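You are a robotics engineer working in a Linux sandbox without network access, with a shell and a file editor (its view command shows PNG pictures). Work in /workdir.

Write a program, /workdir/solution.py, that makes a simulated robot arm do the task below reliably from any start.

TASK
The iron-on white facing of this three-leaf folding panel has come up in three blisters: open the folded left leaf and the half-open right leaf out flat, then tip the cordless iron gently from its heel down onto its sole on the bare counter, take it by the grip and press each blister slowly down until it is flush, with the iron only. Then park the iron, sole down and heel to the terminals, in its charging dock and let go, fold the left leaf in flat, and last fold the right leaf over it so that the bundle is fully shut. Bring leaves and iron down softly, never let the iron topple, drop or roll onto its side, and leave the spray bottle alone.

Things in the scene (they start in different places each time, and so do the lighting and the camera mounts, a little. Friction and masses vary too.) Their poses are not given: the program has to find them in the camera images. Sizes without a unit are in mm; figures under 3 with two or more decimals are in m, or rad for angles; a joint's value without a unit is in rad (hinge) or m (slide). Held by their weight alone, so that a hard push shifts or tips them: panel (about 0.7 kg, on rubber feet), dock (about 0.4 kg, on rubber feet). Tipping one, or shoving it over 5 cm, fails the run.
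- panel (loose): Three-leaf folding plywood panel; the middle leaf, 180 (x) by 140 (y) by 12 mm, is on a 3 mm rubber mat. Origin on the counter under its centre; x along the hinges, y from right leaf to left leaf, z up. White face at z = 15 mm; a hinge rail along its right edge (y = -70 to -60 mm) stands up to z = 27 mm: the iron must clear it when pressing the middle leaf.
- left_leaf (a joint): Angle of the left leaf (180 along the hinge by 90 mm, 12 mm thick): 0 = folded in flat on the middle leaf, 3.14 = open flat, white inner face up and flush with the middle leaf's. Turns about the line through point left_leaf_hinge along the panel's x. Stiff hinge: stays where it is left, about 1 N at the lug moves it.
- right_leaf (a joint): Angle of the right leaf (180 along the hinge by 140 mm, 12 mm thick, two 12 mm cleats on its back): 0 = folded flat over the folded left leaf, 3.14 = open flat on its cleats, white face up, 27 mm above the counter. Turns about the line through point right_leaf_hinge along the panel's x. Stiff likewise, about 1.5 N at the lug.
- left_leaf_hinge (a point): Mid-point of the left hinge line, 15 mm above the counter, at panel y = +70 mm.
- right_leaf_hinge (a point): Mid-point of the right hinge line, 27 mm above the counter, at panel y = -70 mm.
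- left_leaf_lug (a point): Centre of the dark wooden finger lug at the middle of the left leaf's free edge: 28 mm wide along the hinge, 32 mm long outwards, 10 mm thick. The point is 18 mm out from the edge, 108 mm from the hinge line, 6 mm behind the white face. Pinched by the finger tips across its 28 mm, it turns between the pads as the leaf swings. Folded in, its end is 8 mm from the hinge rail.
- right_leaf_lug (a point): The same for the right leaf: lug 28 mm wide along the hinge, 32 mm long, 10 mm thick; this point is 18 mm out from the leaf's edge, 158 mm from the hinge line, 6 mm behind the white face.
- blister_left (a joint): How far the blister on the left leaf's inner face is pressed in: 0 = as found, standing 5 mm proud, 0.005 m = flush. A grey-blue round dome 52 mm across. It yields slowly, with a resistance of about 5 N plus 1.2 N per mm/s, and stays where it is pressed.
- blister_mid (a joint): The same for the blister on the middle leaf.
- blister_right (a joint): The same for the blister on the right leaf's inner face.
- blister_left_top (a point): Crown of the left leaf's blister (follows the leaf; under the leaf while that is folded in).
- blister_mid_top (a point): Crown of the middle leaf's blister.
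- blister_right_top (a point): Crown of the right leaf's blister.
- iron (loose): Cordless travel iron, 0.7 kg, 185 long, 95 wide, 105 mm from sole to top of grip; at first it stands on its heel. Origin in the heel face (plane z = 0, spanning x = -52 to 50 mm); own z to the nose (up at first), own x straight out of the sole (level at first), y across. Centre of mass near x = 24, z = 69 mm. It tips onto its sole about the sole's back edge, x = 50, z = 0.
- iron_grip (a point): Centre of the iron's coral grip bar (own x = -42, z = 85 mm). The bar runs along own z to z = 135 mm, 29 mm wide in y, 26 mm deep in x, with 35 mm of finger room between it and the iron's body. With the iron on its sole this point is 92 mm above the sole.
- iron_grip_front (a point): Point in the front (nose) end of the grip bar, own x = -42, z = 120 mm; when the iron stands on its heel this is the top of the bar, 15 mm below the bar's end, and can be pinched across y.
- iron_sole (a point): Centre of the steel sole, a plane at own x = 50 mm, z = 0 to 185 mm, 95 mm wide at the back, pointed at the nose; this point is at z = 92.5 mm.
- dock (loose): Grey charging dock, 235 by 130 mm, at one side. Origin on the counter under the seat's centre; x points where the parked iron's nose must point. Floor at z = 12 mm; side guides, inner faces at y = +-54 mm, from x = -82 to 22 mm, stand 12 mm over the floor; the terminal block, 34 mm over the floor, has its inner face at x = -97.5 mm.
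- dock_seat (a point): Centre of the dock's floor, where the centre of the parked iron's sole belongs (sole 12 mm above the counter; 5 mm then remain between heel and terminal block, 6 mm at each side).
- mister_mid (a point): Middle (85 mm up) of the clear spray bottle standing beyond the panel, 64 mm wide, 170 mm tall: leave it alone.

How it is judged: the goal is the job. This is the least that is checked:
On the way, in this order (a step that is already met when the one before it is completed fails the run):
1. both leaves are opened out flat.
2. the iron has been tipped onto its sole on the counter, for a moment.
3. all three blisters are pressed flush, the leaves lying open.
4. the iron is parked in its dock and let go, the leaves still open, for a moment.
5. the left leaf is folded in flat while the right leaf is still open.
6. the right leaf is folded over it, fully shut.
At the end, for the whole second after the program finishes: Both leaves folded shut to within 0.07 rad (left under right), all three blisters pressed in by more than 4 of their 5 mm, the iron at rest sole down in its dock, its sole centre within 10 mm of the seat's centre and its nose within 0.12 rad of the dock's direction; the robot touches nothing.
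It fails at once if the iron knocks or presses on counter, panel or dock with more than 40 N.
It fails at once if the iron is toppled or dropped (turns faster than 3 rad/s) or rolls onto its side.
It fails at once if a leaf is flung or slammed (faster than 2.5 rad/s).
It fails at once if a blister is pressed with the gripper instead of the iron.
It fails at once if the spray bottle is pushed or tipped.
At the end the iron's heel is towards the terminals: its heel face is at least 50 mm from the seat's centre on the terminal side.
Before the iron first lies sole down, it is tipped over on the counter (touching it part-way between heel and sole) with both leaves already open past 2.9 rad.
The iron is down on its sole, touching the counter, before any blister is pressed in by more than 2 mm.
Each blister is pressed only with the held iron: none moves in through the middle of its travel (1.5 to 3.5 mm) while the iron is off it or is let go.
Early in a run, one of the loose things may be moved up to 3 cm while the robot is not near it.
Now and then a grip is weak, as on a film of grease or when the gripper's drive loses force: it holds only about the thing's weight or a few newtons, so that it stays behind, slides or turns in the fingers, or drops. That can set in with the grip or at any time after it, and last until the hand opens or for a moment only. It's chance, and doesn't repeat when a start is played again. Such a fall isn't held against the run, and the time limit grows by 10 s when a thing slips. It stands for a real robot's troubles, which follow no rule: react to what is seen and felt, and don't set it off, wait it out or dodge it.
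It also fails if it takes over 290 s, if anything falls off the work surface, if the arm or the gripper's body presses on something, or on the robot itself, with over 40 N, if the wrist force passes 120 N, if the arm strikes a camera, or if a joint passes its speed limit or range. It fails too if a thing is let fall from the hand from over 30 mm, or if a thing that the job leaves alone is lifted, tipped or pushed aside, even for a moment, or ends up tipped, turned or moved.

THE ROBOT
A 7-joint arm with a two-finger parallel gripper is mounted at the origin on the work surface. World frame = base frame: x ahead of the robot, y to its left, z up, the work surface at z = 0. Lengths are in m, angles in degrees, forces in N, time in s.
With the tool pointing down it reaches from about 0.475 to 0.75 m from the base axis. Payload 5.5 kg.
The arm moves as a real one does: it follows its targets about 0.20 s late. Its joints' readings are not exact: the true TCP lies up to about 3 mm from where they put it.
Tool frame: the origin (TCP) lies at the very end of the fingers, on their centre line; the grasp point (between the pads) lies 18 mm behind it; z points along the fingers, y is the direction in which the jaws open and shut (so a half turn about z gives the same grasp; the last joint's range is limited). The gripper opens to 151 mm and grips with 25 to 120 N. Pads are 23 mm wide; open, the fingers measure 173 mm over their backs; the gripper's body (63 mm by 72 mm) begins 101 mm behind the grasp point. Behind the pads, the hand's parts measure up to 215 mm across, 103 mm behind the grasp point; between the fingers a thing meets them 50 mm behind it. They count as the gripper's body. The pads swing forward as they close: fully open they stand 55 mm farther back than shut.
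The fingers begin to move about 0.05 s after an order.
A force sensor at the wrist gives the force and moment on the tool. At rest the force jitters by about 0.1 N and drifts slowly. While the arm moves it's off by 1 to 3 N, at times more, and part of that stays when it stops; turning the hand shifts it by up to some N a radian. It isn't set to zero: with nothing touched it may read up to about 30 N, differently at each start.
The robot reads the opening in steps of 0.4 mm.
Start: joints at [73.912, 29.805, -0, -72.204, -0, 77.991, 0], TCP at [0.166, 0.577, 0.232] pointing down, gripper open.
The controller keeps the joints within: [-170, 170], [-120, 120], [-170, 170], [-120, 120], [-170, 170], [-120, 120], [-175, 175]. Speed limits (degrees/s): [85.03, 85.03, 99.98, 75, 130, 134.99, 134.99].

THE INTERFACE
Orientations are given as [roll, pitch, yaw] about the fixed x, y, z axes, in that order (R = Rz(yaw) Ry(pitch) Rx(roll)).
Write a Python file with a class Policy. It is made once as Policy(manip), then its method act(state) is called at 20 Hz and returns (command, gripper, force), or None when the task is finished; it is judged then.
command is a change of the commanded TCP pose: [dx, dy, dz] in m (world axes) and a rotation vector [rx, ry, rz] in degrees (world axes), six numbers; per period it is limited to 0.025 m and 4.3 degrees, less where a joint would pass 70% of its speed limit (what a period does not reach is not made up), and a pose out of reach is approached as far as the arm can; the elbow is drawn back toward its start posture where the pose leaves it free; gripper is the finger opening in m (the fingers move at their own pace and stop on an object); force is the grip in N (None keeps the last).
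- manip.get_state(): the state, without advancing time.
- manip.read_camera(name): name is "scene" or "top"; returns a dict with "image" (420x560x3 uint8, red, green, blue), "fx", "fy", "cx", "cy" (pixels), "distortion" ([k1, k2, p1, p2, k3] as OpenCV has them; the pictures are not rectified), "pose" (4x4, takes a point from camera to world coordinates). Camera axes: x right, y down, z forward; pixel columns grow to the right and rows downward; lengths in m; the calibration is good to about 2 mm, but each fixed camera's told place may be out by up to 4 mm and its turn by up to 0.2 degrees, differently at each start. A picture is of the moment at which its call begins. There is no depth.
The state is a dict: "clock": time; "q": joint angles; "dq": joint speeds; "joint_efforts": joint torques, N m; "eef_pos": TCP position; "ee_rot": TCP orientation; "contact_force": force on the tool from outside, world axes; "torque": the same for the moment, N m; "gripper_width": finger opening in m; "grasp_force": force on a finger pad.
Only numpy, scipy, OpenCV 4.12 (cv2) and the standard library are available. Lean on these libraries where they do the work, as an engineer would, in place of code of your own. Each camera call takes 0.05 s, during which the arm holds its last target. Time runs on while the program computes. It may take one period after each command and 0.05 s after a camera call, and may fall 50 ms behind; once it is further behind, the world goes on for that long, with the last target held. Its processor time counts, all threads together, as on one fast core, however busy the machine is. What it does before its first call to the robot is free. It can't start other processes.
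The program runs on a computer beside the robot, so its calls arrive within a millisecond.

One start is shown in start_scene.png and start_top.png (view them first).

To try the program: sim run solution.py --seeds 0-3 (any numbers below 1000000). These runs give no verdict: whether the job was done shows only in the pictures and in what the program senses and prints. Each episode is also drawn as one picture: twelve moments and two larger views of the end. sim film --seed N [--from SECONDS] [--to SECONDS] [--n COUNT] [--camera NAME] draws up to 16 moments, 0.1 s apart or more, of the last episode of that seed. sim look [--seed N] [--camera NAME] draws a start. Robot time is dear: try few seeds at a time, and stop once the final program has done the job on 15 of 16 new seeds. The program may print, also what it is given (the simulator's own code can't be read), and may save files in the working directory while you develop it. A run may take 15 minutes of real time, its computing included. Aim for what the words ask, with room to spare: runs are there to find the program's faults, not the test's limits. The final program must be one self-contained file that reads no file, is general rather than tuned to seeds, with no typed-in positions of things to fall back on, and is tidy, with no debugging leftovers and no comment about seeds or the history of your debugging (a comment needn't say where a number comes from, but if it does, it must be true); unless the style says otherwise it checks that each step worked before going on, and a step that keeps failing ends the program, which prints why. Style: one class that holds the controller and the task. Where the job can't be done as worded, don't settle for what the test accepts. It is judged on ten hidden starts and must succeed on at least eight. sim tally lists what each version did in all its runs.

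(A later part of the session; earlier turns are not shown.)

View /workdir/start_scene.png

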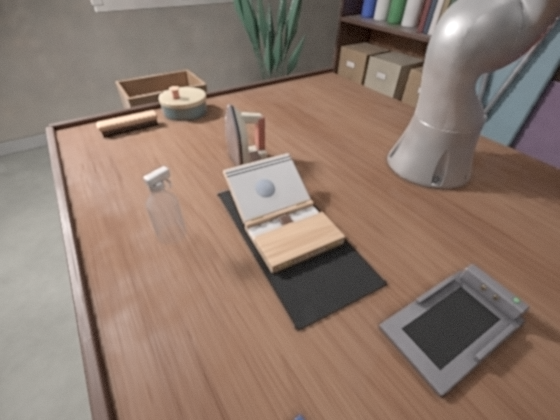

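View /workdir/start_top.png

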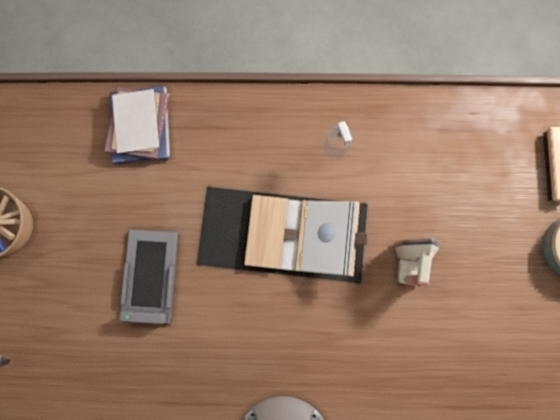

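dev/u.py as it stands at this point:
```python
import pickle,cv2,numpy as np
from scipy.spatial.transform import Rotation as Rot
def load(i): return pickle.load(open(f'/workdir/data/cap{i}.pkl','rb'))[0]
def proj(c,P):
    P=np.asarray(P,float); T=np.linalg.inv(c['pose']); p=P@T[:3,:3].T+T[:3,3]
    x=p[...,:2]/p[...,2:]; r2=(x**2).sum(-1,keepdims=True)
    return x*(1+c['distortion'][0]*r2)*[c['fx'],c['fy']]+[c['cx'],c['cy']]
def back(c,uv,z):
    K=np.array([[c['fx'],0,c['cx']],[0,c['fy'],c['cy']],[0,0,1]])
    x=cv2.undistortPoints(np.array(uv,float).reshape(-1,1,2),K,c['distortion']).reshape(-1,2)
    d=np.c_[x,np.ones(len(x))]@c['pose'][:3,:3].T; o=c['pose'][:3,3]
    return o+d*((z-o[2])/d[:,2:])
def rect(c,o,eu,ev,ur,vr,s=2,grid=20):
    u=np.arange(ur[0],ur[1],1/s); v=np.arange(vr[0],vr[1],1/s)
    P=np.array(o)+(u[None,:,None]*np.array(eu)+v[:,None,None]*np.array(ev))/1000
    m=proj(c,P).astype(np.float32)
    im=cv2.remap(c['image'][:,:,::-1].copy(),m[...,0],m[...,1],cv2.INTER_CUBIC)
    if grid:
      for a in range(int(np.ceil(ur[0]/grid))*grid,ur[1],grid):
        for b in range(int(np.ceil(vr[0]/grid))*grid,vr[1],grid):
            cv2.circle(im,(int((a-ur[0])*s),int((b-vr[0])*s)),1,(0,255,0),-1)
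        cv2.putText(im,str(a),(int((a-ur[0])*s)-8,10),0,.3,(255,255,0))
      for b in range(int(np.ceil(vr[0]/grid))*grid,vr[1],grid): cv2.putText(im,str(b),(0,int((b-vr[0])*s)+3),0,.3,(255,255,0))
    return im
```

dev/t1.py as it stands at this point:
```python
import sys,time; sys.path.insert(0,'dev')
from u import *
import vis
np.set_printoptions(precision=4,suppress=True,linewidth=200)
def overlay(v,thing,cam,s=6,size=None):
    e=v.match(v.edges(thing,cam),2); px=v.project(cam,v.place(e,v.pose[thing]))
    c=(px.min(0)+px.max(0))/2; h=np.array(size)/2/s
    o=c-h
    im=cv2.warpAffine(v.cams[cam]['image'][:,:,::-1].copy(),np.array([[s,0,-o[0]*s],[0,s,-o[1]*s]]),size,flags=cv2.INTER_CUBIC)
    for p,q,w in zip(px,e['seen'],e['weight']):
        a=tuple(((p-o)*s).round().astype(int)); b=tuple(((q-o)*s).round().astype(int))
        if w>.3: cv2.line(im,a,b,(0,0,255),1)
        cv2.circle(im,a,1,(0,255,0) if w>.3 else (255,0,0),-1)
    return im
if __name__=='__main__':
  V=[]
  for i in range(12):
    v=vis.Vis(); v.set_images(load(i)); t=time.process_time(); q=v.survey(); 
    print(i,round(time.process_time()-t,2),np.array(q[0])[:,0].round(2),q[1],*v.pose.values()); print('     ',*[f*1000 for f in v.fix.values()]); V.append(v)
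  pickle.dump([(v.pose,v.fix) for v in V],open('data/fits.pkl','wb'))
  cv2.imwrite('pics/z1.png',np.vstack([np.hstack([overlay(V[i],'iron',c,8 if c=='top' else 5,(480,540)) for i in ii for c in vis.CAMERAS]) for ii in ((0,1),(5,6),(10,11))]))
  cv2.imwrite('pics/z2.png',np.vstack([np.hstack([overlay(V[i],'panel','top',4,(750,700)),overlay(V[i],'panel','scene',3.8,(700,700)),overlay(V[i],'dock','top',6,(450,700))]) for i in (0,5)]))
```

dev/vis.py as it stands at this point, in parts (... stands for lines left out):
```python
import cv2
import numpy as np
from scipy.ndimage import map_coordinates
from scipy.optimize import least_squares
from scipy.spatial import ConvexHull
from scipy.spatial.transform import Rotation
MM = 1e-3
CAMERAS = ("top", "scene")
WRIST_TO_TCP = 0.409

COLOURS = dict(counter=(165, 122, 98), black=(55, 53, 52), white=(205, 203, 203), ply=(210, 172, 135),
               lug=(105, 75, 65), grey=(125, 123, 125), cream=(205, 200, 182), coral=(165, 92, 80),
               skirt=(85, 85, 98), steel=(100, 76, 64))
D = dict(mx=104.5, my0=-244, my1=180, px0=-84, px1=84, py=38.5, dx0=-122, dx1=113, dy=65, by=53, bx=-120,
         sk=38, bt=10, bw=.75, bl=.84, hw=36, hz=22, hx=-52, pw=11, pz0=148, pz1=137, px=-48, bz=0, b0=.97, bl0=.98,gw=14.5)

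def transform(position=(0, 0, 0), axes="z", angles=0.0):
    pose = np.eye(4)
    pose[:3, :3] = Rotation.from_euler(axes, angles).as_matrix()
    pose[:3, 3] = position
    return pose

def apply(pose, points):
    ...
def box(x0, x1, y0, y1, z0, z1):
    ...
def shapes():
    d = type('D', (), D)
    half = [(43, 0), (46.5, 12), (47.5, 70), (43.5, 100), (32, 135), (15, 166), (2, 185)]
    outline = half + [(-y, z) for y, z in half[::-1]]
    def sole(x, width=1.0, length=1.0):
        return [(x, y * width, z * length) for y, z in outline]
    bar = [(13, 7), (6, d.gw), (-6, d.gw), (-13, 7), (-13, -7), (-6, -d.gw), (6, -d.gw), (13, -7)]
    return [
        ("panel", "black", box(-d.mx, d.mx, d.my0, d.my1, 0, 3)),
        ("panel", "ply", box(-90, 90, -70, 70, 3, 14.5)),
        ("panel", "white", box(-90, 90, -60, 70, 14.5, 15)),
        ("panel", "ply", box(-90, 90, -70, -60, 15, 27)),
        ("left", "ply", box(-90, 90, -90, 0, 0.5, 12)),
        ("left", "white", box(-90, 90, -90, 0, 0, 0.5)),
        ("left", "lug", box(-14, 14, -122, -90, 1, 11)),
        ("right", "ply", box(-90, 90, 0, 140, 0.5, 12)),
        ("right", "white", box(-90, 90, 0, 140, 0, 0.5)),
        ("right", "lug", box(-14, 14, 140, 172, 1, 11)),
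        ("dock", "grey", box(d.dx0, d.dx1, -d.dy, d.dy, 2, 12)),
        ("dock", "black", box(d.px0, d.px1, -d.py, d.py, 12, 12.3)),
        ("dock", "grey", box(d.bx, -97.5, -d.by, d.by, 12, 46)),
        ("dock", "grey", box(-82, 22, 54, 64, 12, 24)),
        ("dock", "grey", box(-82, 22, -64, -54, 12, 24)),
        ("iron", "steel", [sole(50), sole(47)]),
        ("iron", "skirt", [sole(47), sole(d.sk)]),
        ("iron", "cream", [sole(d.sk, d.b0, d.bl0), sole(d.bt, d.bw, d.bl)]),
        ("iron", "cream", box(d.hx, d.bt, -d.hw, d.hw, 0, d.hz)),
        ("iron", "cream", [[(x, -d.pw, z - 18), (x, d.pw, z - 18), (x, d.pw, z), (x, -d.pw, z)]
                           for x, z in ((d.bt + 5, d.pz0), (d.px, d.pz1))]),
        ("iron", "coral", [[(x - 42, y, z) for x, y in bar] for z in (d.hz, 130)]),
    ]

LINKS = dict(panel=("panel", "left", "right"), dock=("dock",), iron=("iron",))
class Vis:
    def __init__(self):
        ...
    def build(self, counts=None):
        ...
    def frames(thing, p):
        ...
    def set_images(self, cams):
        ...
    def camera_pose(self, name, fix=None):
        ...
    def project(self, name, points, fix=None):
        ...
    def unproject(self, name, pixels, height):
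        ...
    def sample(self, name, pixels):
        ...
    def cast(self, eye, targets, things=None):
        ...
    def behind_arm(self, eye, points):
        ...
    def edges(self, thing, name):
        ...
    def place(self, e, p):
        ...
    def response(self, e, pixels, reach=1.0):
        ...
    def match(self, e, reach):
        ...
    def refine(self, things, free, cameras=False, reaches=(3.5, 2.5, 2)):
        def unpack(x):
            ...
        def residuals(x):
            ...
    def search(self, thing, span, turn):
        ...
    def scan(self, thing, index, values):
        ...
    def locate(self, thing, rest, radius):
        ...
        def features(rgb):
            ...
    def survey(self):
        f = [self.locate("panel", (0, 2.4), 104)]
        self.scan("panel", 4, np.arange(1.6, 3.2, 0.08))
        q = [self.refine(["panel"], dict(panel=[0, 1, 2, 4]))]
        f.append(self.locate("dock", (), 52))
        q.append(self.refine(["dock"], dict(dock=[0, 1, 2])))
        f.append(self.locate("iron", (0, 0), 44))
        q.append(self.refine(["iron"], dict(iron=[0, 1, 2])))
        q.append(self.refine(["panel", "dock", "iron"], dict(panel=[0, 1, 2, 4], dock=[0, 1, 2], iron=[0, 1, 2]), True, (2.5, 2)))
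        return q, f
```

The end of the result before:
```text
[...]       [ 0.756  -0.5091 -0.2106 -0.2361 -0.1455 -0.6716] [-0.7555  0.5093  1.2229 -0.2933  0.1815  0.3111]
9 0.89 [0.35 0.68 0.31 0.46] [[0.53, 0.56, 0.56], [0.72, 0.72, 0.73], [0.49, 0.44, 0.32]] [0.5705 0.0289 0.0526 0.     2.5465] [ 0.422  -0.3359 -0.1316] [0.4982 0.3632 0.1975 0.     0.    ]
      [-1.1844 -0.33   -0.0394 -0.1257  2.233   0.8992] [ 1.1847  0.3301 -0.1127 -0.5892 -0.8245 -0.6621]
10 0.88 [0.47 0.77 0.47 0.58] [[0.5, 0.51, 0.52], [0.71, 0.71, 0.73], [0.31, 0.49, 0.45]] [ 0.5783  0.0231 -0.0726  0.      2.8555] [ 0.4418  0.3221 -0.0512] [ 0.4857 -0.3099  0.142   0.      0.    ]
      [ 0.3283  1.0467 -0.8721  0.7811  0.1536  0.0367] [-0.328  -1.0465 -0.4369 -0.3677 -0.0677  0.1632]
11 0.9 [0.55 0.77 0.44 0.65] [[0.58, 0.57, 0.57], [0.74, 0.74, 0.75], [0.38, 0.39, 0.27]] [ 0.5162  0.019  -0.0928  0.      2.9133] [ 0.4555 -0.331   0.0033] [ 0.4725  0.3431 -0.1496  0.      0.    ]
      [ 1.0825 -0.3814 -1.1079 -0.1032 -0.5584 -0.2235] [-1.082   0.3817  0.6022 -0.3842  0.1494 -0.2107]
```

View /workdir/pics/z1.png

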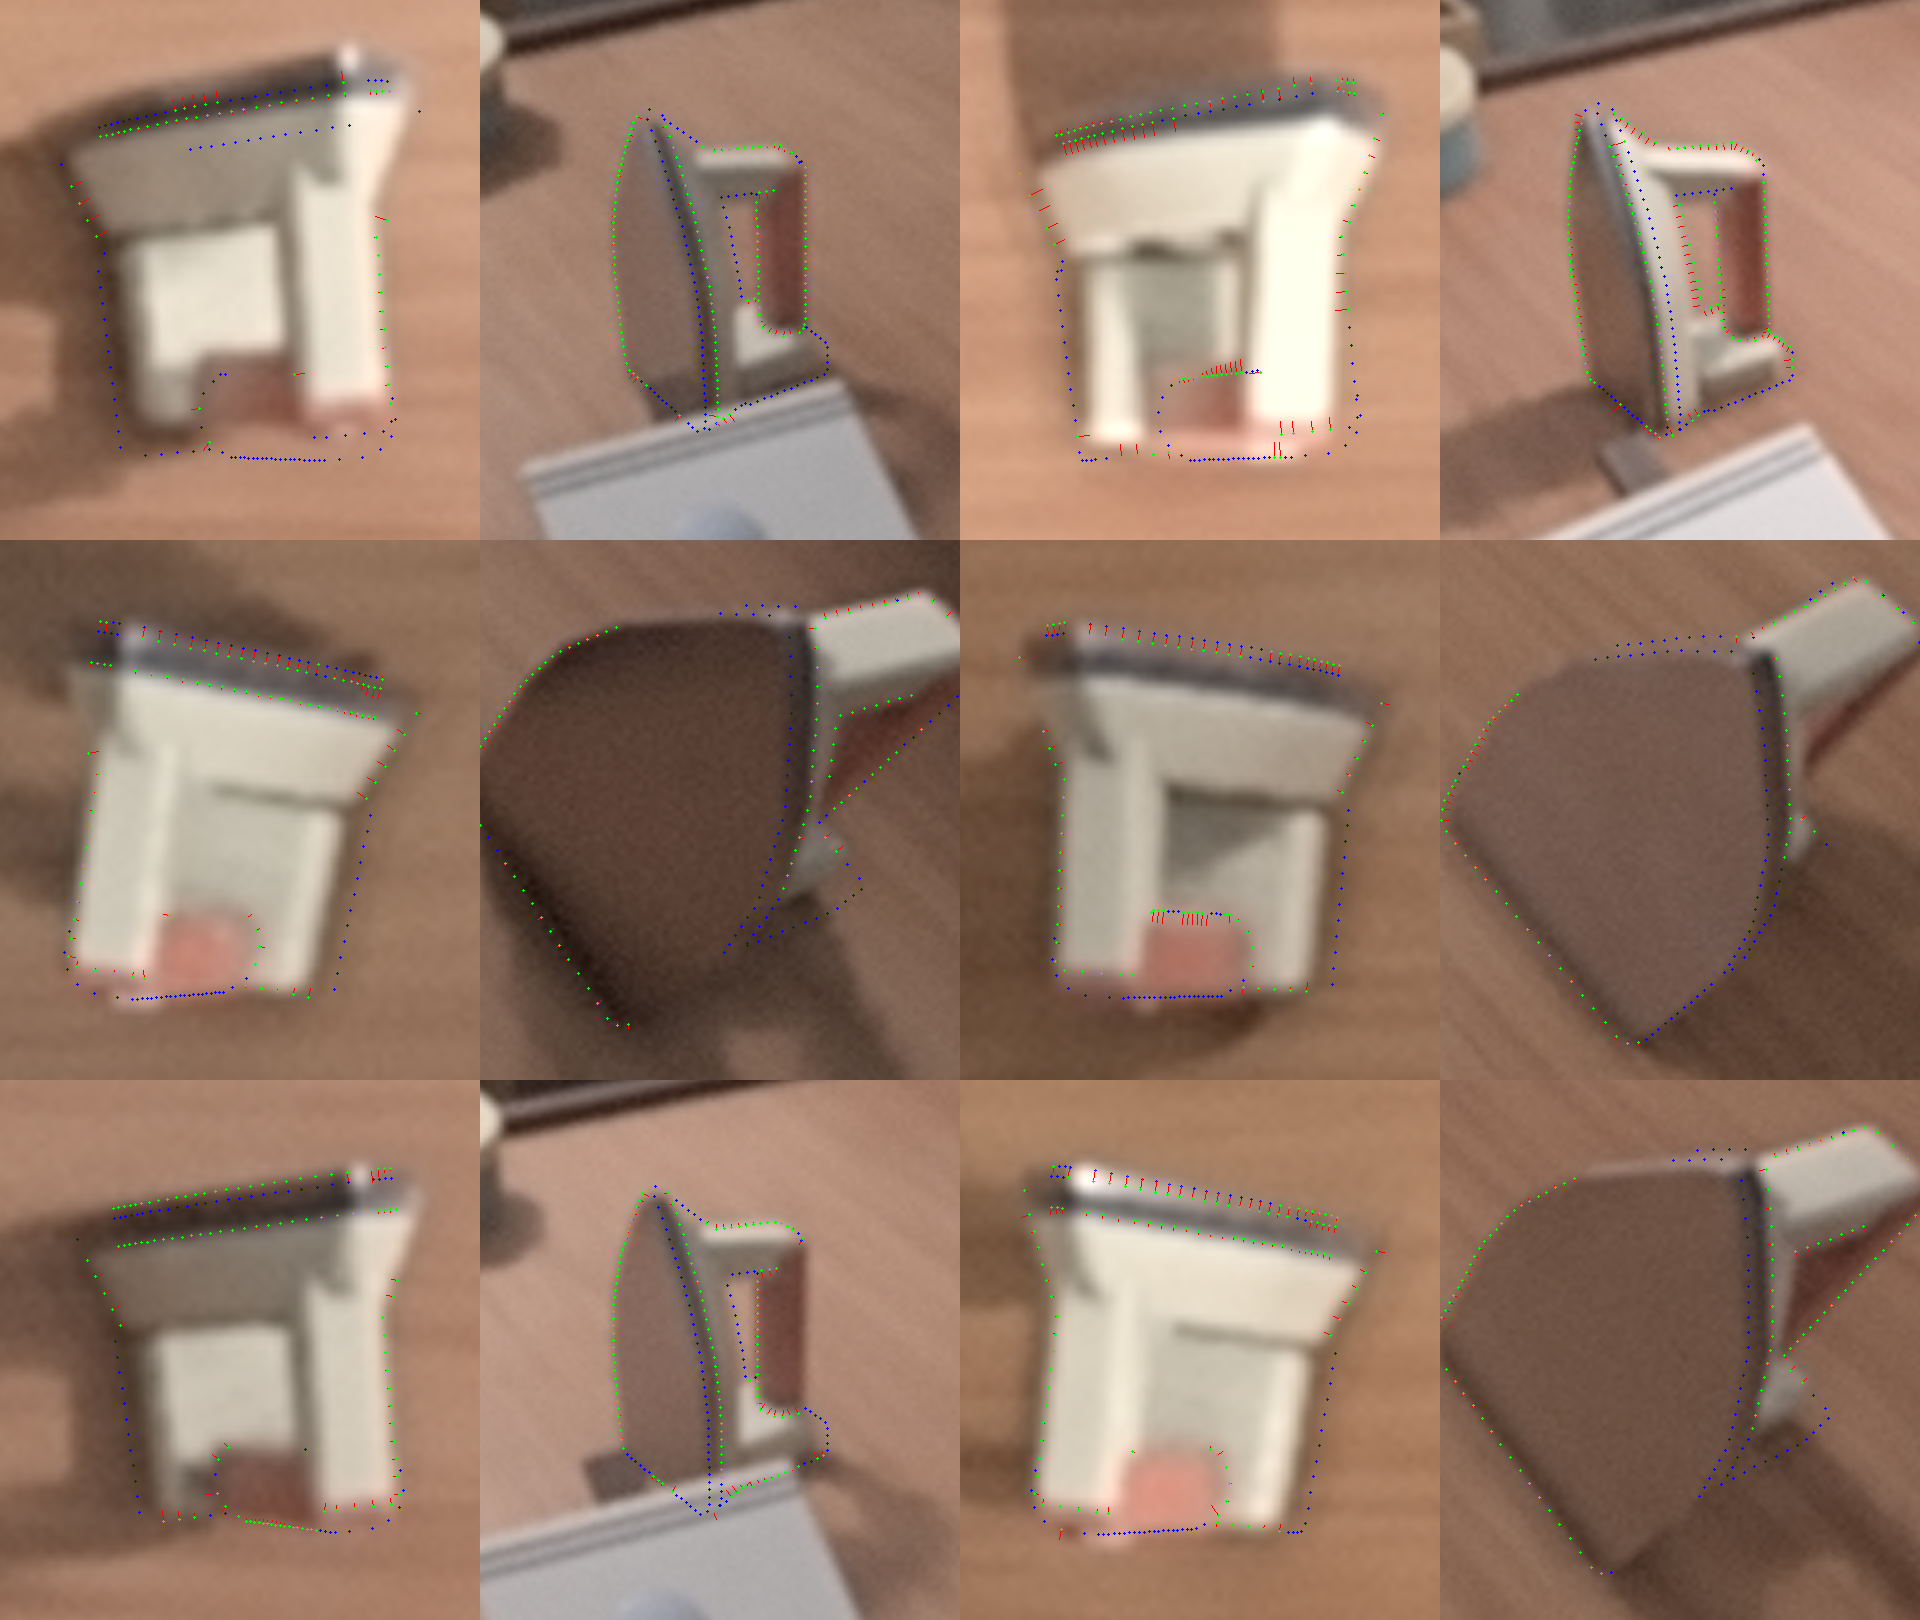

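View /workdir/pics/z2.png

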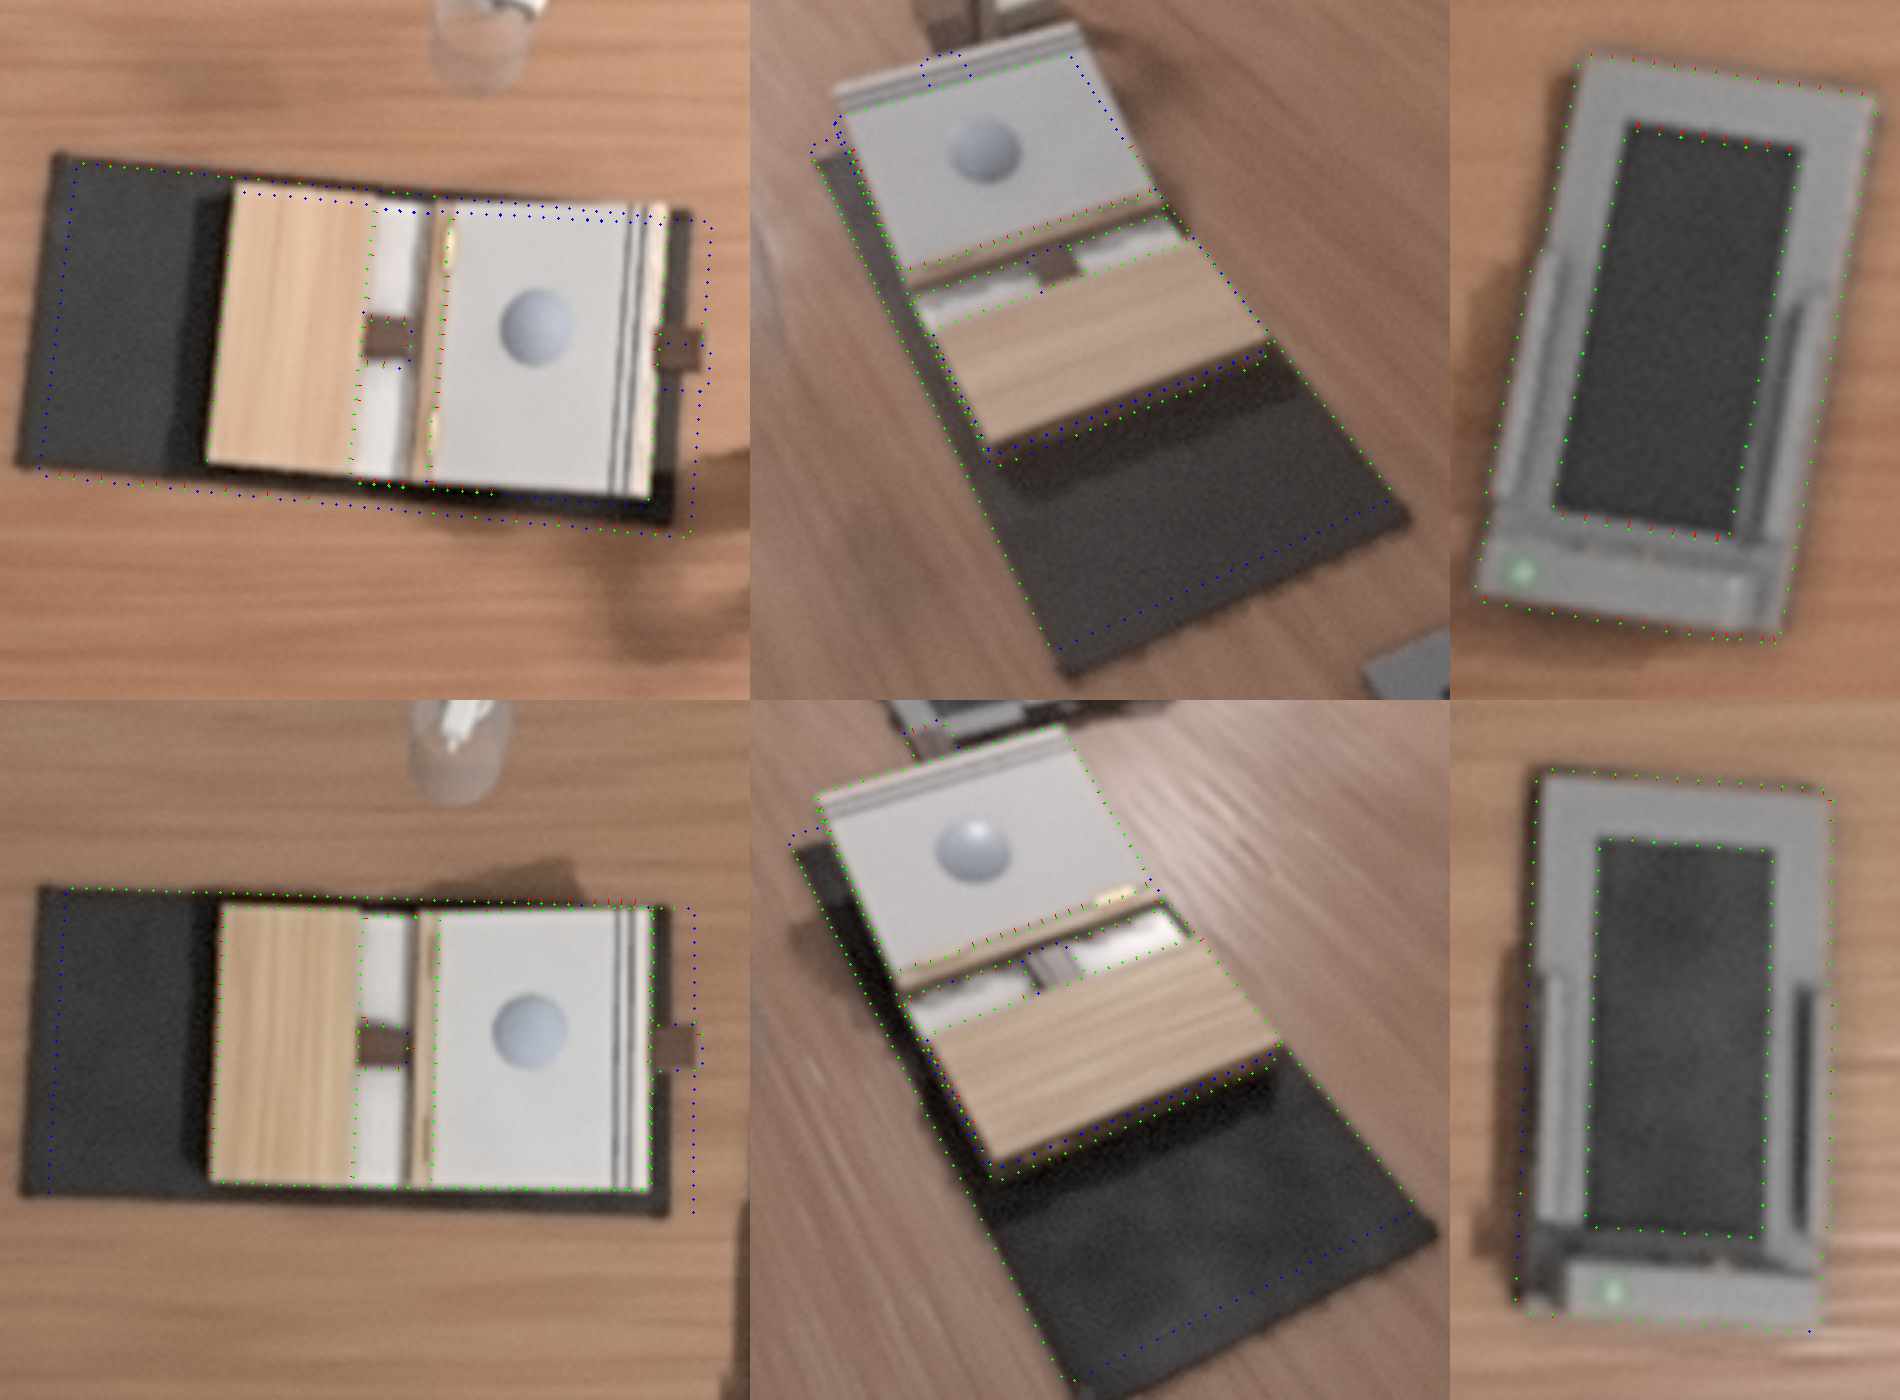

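```bash
cd /workdir; sed -i 's/my0=-244, my1=180/my0=-227, my1=197/; s/sole(50), sole(47)/sole(50), sole(49.6)/; s/sole(47), sole(d.sk)/sole(49.6), sole(d.sk)/; s/hw=36/hw=31/; s/hx=-52/hx=-50/; s/(0, 2.4), 104/(0, 2.7), 104/; s/np.arange(1.6, 3.2, 0.08)/np.arange(1.6, 3.2, 0.05)/' dev/vis.py
sed -i 's/half = \[(43, 0), (46.5, 12), (47.5, 70), (43.5, 100), (32, 135), (15, 166), (2, 185)\]/half = [(d.w0, 0), (d.w1, 20), (47.5, 70), (d.w2, 100), (d.w3, 135), (d.w4, 166), (d.w5, 185)]/; s/gw=14.5)/gw=14.5,w0=43,w1=46.5,w2=43.5,w3=32,w4=15,w5=2,pt=18)/; s/z - 18/z - d.pt/g' dev/vis.py
cat > dev/shape.py <<'E'
import sys,time; sys.path.insert(0,'dev')
from u import *
import vis
np.set_printoptions(precision=4,suppress=True,linewidth=200)
V=[]
for i in range(12):
    v=vis.Vis(); v.set_images(load(i)); v.survey(); V.append(v)
free=dict(panel=[0,1,2,4],dock=[0,1,2],iron=[0,1,2])
keys=[k for k in vis.D if k not in('bz','gw','px0','by')]
sc={k:(.01 if abs(vis.D[k])<1.5 and k!='w5' else 1) for k in keys}
counts=V[0].counts
for it in range(8):
    base=vis.Vis(); base.build(counts); pert=[]
    for k in keys:
        vis.D[k]+=.2*sc[k]; b=vis.Vis(); b.build(counts); pert.append(b.marks); vis.D[k]-=.2*sc[k]
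    H=np.eye(len(keys))*5; g=np.zeros(len(keys)); qs=[]
    for v in V:
        v.build(counts); qs.append(v.refine(list(free),free,True,(3,2))[0])
        E=[v.match(v.edges(t,c),3 if it<4 else 2) for t in free for c in vis.CAMERAS]
        def res(marks=v.marks):
            out=[]
            for e in E:
                e=dict(e,local=np.vstack([marks[k][:,:3] for k in vis.LINKS[e['thing']]])[e['keep']])
                out.append(((v.project(e['camera'],v.place(e,v.pose[e['thing']]))-e['seen'])*e['normal']).sum(1))
            return np.concatenate(out)
        r=res(); w=np.concatenate([e['weight'] for e in E])/np.sqrt(1+(r/(.8 if it<4 else .4))**2)
        Js=np.array([(res(m)-r)/.2 for m in pert]).T; Jp=[]
        for a,idx in [(v.pose[t],free[t]) for t in free]+[(v.fix[c],range(6)) for c in vis.CAMERAS]:
            for j in idx: a[j]+=1e-5; Jp.append((res()-r)/1e-5); a[j]-=1e-5
        Jp=np.array(Jp).T*w[:,None]; Js=Js*w[:,None]; rw=r*w
        P=np.diag([0]*10+[(1/.002)**2]*12); A=np.linalg.inv(Jp.T@Jp+P); B=Js.T@Jp
        H+=Js.T@Js-B@A@B.T; g+=Js.T@rw
    d=-np.linalg.solve(H,g)
    for k,x in zip(keys,d): vis.D[k]+=x*sc[k]
    print(np.mean(qs).round(3),{k:round(float(x),1 if abs(x)>1.5 else 3) for k,x in vis.D.items()})
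for v in V: print(*v.pose.values(),*[f*1000 for f in v.fix.values()])
import re
s=open('dev/vis.py').read(); i=s.index('D = dict('); j=s.index('def transform')
open('dev/vis.py','w').write(s[:i]+'D = dict(**'+repr({k:round(float(x),1 if abs(x)>1.5 else 3) for k,x in vis.D.items()})+')\n\n'+s[j:])
E
export OMP_NUM_THREADS=1 OPENBLAS_NUM_THREADS=1;  python3 dev/shape.py; python3 dev/t1.py
```

View /workdir/pics/z1.png

```text
0.646 {'mx': 104.8, 'my0': -228.0, 'my1': 199.6, 'px0': -84.0, 'px1': 84.4, 'py': 39.2, 'dx0': -122.1, 'dx1': 112.2, 'dy': 65.0, 'by': 53.0, 'bx': -120.2, 'sk': 37.9, 'bt': 10.1, 'bw': 0.749, 'bl': 0.841, 'hw': 29.6, 'hz': 22.7, 'hx': -50.1, 'pw': 11.1, 'pz0': 148.4, 'pz1': 137.2, 'px': -47.6, 'bz': 0.0, 'b0': 0.969, 'bl0': 0.978, 'gw': 14.5, 'w0': 42.7, 'w1': 46.3, 'w2': 43.9, 'w3': 31.8, 'w4': 14.2, 'w5': 1.408, 'pt': 18.2}
0.679 {'mx': 104.8, 'my0': -228.3, 'my1': 200.6, 'px0': -84.0, 'px1': 84.5, 'py': 39.3, 'dx0': -122.2, 'dx1': 111.7, 'dy': 64.9, 'by': 53.0, 'bx': -120.2, 'sk': 37.9, 'bt': 10.1, 'bw': 0.747, 'bl': 0.842, 'hw': 28.2, 'hz': 23.5, 'hx': -50.0, 'pw': 11.1, 'pz0': 148.7, 'pz1': 137.3, 'px': -47.3, 'bz': 0.0, 'b0': 0.967, 'bl0': 0.975, 'gw': 14.5, 'w0': 42.3, 'w1': 46.0, 'w2': 44.1, 'w3': 31.6, 'w4': 13.6, 'w5': 0.871, 'pt': 18.4}
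0.687 {'mx': 104.8, 'my0': -228.2, 'my1': 201.0, 'px0': -84.0, 'px1': 84.5, 'py': 39.3, 'dx0': -122.2, 'dx1': 111.4, 'dy': 64.9, 'by': 53.0, 'bx': -120.2, 'sk': 37.8, 'bt': 10.2, 'bw': 0.745, 'bl': 0.843, 'hw': 27.0, 'hz': 24.2, 'hx': -50.1, 'pw': 11.2, 'pz0': 149.0, 'pz1': 137.4, 'px': -47.0, 'bz': 0.0, 'b0': 0.965, 'bl0': 0.973, 'gw': 14.5, 'w0': 41.8, 'w1': 45.8, 'w2': 44.1, 'w3': 31.5, 'w4': 13.2, 'w5': 0.408, 'pt': 18.7}
0.691 {'mx': 104.8, 'my0': -228.1, 'my1': 201.1, 'px0': -84.0, 'px1': 84.4, 'py': 39.3, 'dx0': -122.3, 'dx1': 111.3, 'dy': 64.9, 'by': 53.0, 'bx': -120.2, 'sk': 37.8, 'bt': 10.4, 'bw': 0.744, 'bl': 0.843, 'hw': 26.3, 'hz': 24.9, 'hx': -50.1, 'pw': 11.3, 'pz0': 149.4, 'pz1': 137.4, 'px': -46.9, 'bz': 0.0, 'b0': 0.963, 'bl0': 0.971, 'gw': 14.5, 'w0': 41.5, 'w1': 45.7, 'w2': 44.1, 'w3': 31.3, 'w4': 12.9, 'w5': -0.0, 'pt': 18.9}
0.692 {'mx': 104.7, 'my0': -228.1, 'my1': 201.0, 'px0': -84.0, 'px1': 84.4, 'py': 39.3, 'dx0': -122.4, 'dx1': 111.3, 'dy': 64.9, 'by': 53.0, 'bx': -120.2, 'sk': 37.7, 'bt': 10.4, 'bw': 0.744, 'bl': 0.844, 'hw': 26.1, 'hz': 25.2, 'hx': -50.2, 'pw': 11.4, 'pz0': 149.6, 'pz1': 137.4, 'px': -46.8, 'bz': 0.0, 'b0': 0.963, 'bl0': 0.97, 'gw': 14.5, 'w0': 41.4, 'w1': 45.6, 'w2': 44.1, 'w3': 31.3, 'w4': 12.7, 'w5': -0.107, 'pt': 19.0}
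0.693 {'mx': 104.7, 'my0': -228.1, 'my1': 201.0, 'px0': -84.0, 'px1': 84.4, 'py': 39.3, 'dx0': -122.4, 'dx1': 111.3, 'dy': 64.9, 'by': 53.0, 'bx': -120.2, 'sk': 37.7, 'bt': 10.4, 'bw': 0.743, 'bl': 0.844, 'hw': 26.0, 'hz': 25.5, 'hx': -50.2, 'pw': 11.4, 'pz0': 149.7, 'pz1': 137.3, 'px': -46.8, 'bz': 0.0, 'b0': 0.962, 'bl0': 0.969, 'gw': 14.5, 'w0': 41.3, 'w1': 45.5, 'w2': 44.0, 'w3': 31.3, 'w4': 12.7, 'w5': -0.17, 'pt': 19.1}
0.694 {'mx': 104.7, 'my0': -228.2, 'my1': 200.9, 'px0': -84.0, 'px1': 84.4, 'py': 39.3, 'dx0': -122.5, 'dx1': 111.3, 'dy': 64.9, 'by': 53.0, 'bx': -120.1, 'sk': 37.7, 'bt': 10.5, 'bw': 0.743, 'bl': 0.844, 'hw': 25.9, 'hz': 25.7, 'hx': -50.2, 'pw': 11.4, 'pz0': 149.9, 'pz1': 137.3, 'px': -46.8, 'bz': 0.0, 'b0': 0.961, 'bl0': 0.969, 'gw': 14.5, 'w0': 41.3, 'w1': 45.5, 'w2': 44.0, 'w3': 31.2, 'w4': 12.6, 'w5': -0.139, 'pt': 19.2}
0.695 {'mx': 104.7, 'my0': -228.2, 'my1': 200.9, 'px0': -84.0, 'px1': 84.4, 'py': 39.3, 'dx0': -122.5, 'dx1': 111.3, 'dy': 64.9, 'by': 53.0, 'bx': -120.1, 'sk': 37.7, 'bt': 10.5, 'bw': 0.743, 'bl': 0.844, 'hw': 25.9, 'hz': 25.9, 'hx': -50.3, 'pw': 11.4, 'pz0': 150.1, 'pz1': 137.3, 'px': -46.8, 'bz': 0.0, 'b0': 0.961, 'bl0': 0.968, 'gw': 14.5, 'w0': 41.2, 'w1': 45.4, 'w2': 44.0, 'w3': 31.2, 'w4': 12.6, 'w5': -0.119, 'pt': 19.3}
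[ 0.5541  0.0117 -0.0989  0.      2.7367] [ 0.4527  0.3514 -0.1507] [ 0.4899 -0.3134  0.0916  0.      0.    ] [-1.687  -0.6138 -2.3908 -0.6411  1.7465  0.1333] [ 1.6874  0.6141 -2.8376  0.6976 -1.6262  0.1709]
[0.5452 0.0378 0.0878 0.     2.6774] [0.4314 0.3346 0.0108] [ 0.4894 -0.3435  0.1032  0.      0.    ] [ 0.9951 -2.2517  0.4562 -1.6117 -0.6111 -0.8404] [-0.9947  2.252   2.0603 -0.1138  0.8861 -0.1113]
[ 0.5288  0.0137 -0.0826  0.      2.7746] [ 0.4446  0.3453 -0.1044] [ 0.48   -0.3367 -0.177   0.      0.    ] [-1.8299  0.3739 -2.3229  0.2339  2.1082  0.0502] [ 1.8303 -0.3737  2.1544 -0.4745  0.0946  0.5613]
[0.5167 0.0105 0.0168 0.     2.8803] [0.4241 0.3326 0.0069] [ 0.4983 -0.3593 -0.1355  0.      0.    ] [ 0.0096  0.8284 -1.0266  1.192   0.2047 -0.1458] [-0.0093 -0.8281 -0.3589  0.574   0.1629  0.393 ]
[ 0.5738  0.0206 -0.0865  0.      2.6957] [ 0.4428  0.331  -0.006 ] [ 0.501  -0.3396 -0.1285  0.      0.    ] [ 0.6147  0.6686  0.9127  0.6528 -0.1051  1.636 ] [-0.6143 -0.6684 -2.425   0.5188 -0.5147 -1.609 ]
[ 0.5664  0.0315 -0.0449  0.      2.8554] [ 0.4216 -0.3135 -0.0835] [ 0.4716  0.3208 -0.187   0.      0.    ] [ 0.7718 -0.0498  0.1237  0.246  -0.4031  1.2158] [-0.7714  0.0503 -0.8009 -0.977  -0.0034 -1.4324]
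[ 0.549   0.0145 -0.022   0.      2.9404] [ 0.4493 -0.35    0.106 ] [ 0.5103  0.3371 -0.0554  0.      0.    ] [ 1.5689  0.7966 -0.8734  1.0617 -1.0609 -0.2262] [-1.5685 -0.7963 -1.3792  0.0909  0.0582  0.0016]
[ 0.5525  0.0342 -0.0558  0.      2.8531] [ 0.4308  0.3498 -0.0657] [ 0.4994 -0.3299  0.1276  0.      0.    ] [ 0.5048  0.8584 -1.3687  1.0314 -0.0066 -0.878 ] [-0.5044 -0.8581 -1.2226  0.5019 -0.311   1.0004]
[0.535  0.0365 0.0552 0.     2.8334] [ 0.4249 -0.3356 -0.0764] [ 0.5078  0.3273 -0.0508  0.      0.    ] [ 0.834   0.743  -0.4211  0.5995 -0.3042 -0.1988] [-0.8336 -0.7428  0.4255  0.1512  0.3121  0.1995]
[0.5708 0.0134 0.0519 0.     2.7147] [ 0.4206 -0.3353 -0.133 ] [0.4982 0.3608 0.1833 0.     0.    ] [-2.2006  0.1071 -0.9757 -0.1481  2.4207  0.4623] [ 2.201  -0.1069  1.171  -1.6938 -0.5202  0.198 ]
[ 0.5773  0.0103 -0.0738  0.      2.674 ] [ 0.4417  0.3222 -0.05  ] [ 0.4859 -0.3087  0.1438  0.      0.    ] [ 0.3333  0.9293 -0.6406  0.886   0.1082  0.2753] [-0.333  -0.9291 -1.0232  0.2714  0.234  -0.11  ]
[ 0.5163  0.0193 -0.0926  0.      2.9097] [ 0.4556 -0.3306  0.0031] [ 0.4722  0.3427 -0.1535  0.      0.    ] [ 0.9255 -0.0774 -0.1575  0.1971 -0.739  -0.3024] [-0.9251  0.0779  0.6198 -0.3622  0.2934  0.0048]
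0 1.04 [0.4  0.38 0.48 0.65] [[0.71, 0.71, 0.72], [0.68, 0.69, 0.69], [0.25, 0.3, 0.43]] [ 0.5535  0.0117 -0.0983  0.      2.719 ] [ 0.4521  0.3514 -0.1508] [ 0.4814 -0.3278  0.0796  0.      0.    ]
      [-1.577  -0.785  -2.1095 -0.7016  2.1363  0.9856] [ 1.5774  0.7855 -2.3962 -0.3416 -1.3959 -0.7635]
1 1.0 [0.43 0.41 0.44 0.64] [[0.77, 0.78, 0.75], [0.72, 0.65, 0.65], [0.51, 0.54, 0.61]] [0.5452 0.038  0.0875 0.     2.6889] [0.4312 0.3345 0.011 ] [ 0.4891 -0.3447  0.1016  0.      0.    ]
      [ 0.8633 -2.2572  0.0842 -1.5705 -0.6007 -0.9743] [-0.8629  2.2576  2.3673 -0.3039  0.9682  0.0557]
2 1.01 [0.53 0.84 0.33 0.69] [[0.65, 0.64, 0.64], [0.82, 0.82, 0.79], [0.33, 0.1, 0.49]] [ 0.5289  0.0135 -0.0825  0.      2.7756] [ 0.4447  0.3453 -0.1043] [ 0.4801 -0.3368 -0.1789  0.      0.    ]
      [-1.8098  0.3801 -2.2261  0.1879  2.0778  0.0083] [ 1.8102 -0.3798  1.9931 -0.4849  0.1043  0.5997]
3 0.97 [0.73 0.72 0.54 0.71] [[0.7, 0.7, 0.71], [0.74, 0.76, 0.77], [0.23, 0.13, 0.54]] [0.5168 0.0104 0.0168 0.     2.8821] [0.4241 0.3326 0.007 ] [ 0.4983 -0.3592 -0.1359  0.      0.    ]
      [ 0.0115  0.7761 -0.8111  1.1803  0.1988 -0.2047] [-0.0111 -0.7758 -0.4854  0.5635  0.1632  0.4356]
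4 1.0 [0.66 0.92 0.51 0.7 ] [[0.71, 0.69, 0.69], [0.81, 0.8, 0.8], [0.35, 0.1, 0.5]] [ 0.5738  0.0205 -0.0866  0.      2.6956] [ 0.4427  0.331  -0.0062] [ 0.501  -0.3398 -0.1287  0.      0.    ]
      [ 0.5892  0.6614  0.9852  0.6308 -0.0816  1.6203] [-0.5888 -0.6612 -2.3814  0.476  -0.4825 -1.5879]
5 1.04 [0.65 0.68 0.51 0.68] [[0.66, 0.66, 0.68], [0.68, 0.69, 0.69], [0.34, 0.31, 0.17]] [ 0.5664  0.0315 -0.0448  0.      2.8556] [ 0.4216 -0.3135 -0.0834] [ 0.4716  0.3207 -0.1864  0.      0.    ]
      [ 0.7566 -0.0552  0.1206  0.2329 -0.402   1.2109] [-0.7561  0.0557 -0.7449 -0.9467 -0.006  -1.4252]
6 0.98 [0.62 0.82 0.28 0.67] [[0.64, 0.64, 0.66], [0.77, 0.77, 0.77], [0.34, 0.33, 0.2]] [ 0.549   0.0145 -0.0219  0.      2.9405] [ 0.4493 -0.35    0.106 ] [ 0.5104  0.3372 -0.0549  0.      0.    ]
      [ 1.5598  0.783  -0.8399  1.0726 -1.0581 -0.222 ] [-1.5594 -0.7828 -1.3797  0.1069  0.0516 -0.0039]
7 0.94 [0.68 0.76 0.54 0.7 ] [[0.69, 0.73, 0.73], [0.7, 0.71, 0.77], [0.29, 0.08, 0.49]] [ 0.5525  0.0342 -0.0559  0.      2.8534] [ 0.4308  0.3498 -0.0657] [ 0.4995 -0.3298  0.1277  0.      0.    ]
      [ 0.4982  0.8713 -1.3215  1.027  -0.0052 -0.8937] [-0.4978 -0.871  -1.2318  0.5521 -0.2871  1.0219]
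8 0.94 [0.71 0.79 0.32 0.67] [[0.68, 0.69, 0.68], [0.73, 0.72, 0.73], [0.23, 0.3, 0.14]] [0.535  0.0365 0.0553 0.     2.8341] [ 0.4249 -0.3357 -0.0765] [ 0.5079  0.3273 -0.0509  0.      0.    ]
      [ 0.8086  0.7362 -0.3775  0.5839 -0.3176 -0.1589] [-0.8081 -0.7359  0.405   0.1756  0.2958  0.1644]
9 0.98 [0.43 0.64 0.43 0.57] [[0.58, 0.65, 0.64], [0.71, 0.72, 0.72], [0.42, 0.31, 0.25]] [0.5712 0.0136 0.0525 0.     2.7188] [ 0.4209 -0.3351 -0.1333] [0.4989 0.3617 0.1928 0.     0.    ]
      [-1.8251  0.2276 -0.8079 -0.0226  2.3285  0.1272] [ 1.8253 -0.2273  1.4308 -0.6929 -0.6442  0.4627]
10 0.91 [0.69 0.78 0.34 0.67] [[0.7, 0.69, 0.7], [0.73, 0.73, 0.74], [0.27, 0.36, 0.5]] [ 0.5775  0.0106 -0.0738  0.      2.6806] [ 0.442   0.3223 -0.0499] [ 0.4847 -0.2972  0.2639  0.      0.    ]
      [ 0.2831  1.0618 -0.9209  0.9938 -0.1246  0.0356] [-0.2828 -1.0615 -1.4169  0.8664  0.2369  0.1815]
11 0.88 [0.63 0.79 0.47 0.72] [[0.65, 0.66, 0.67], [0.73, 0.73, 0.74], [0.36, 0.27, 0.15]] [ 0.5163  0.0193 -0.0926  0.      2.91  ] [ 0.4555 -0.3306  0.003 ] [ 0.4722  0.3427 -0.1535  0.      0.    ]
      [ 0.9121 -0.0782 -0.0975  0.1965 -0.7383 -0.3057] [-0.9117  0.0787  0.6052 -0.3693  0.301   0.0119]
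```

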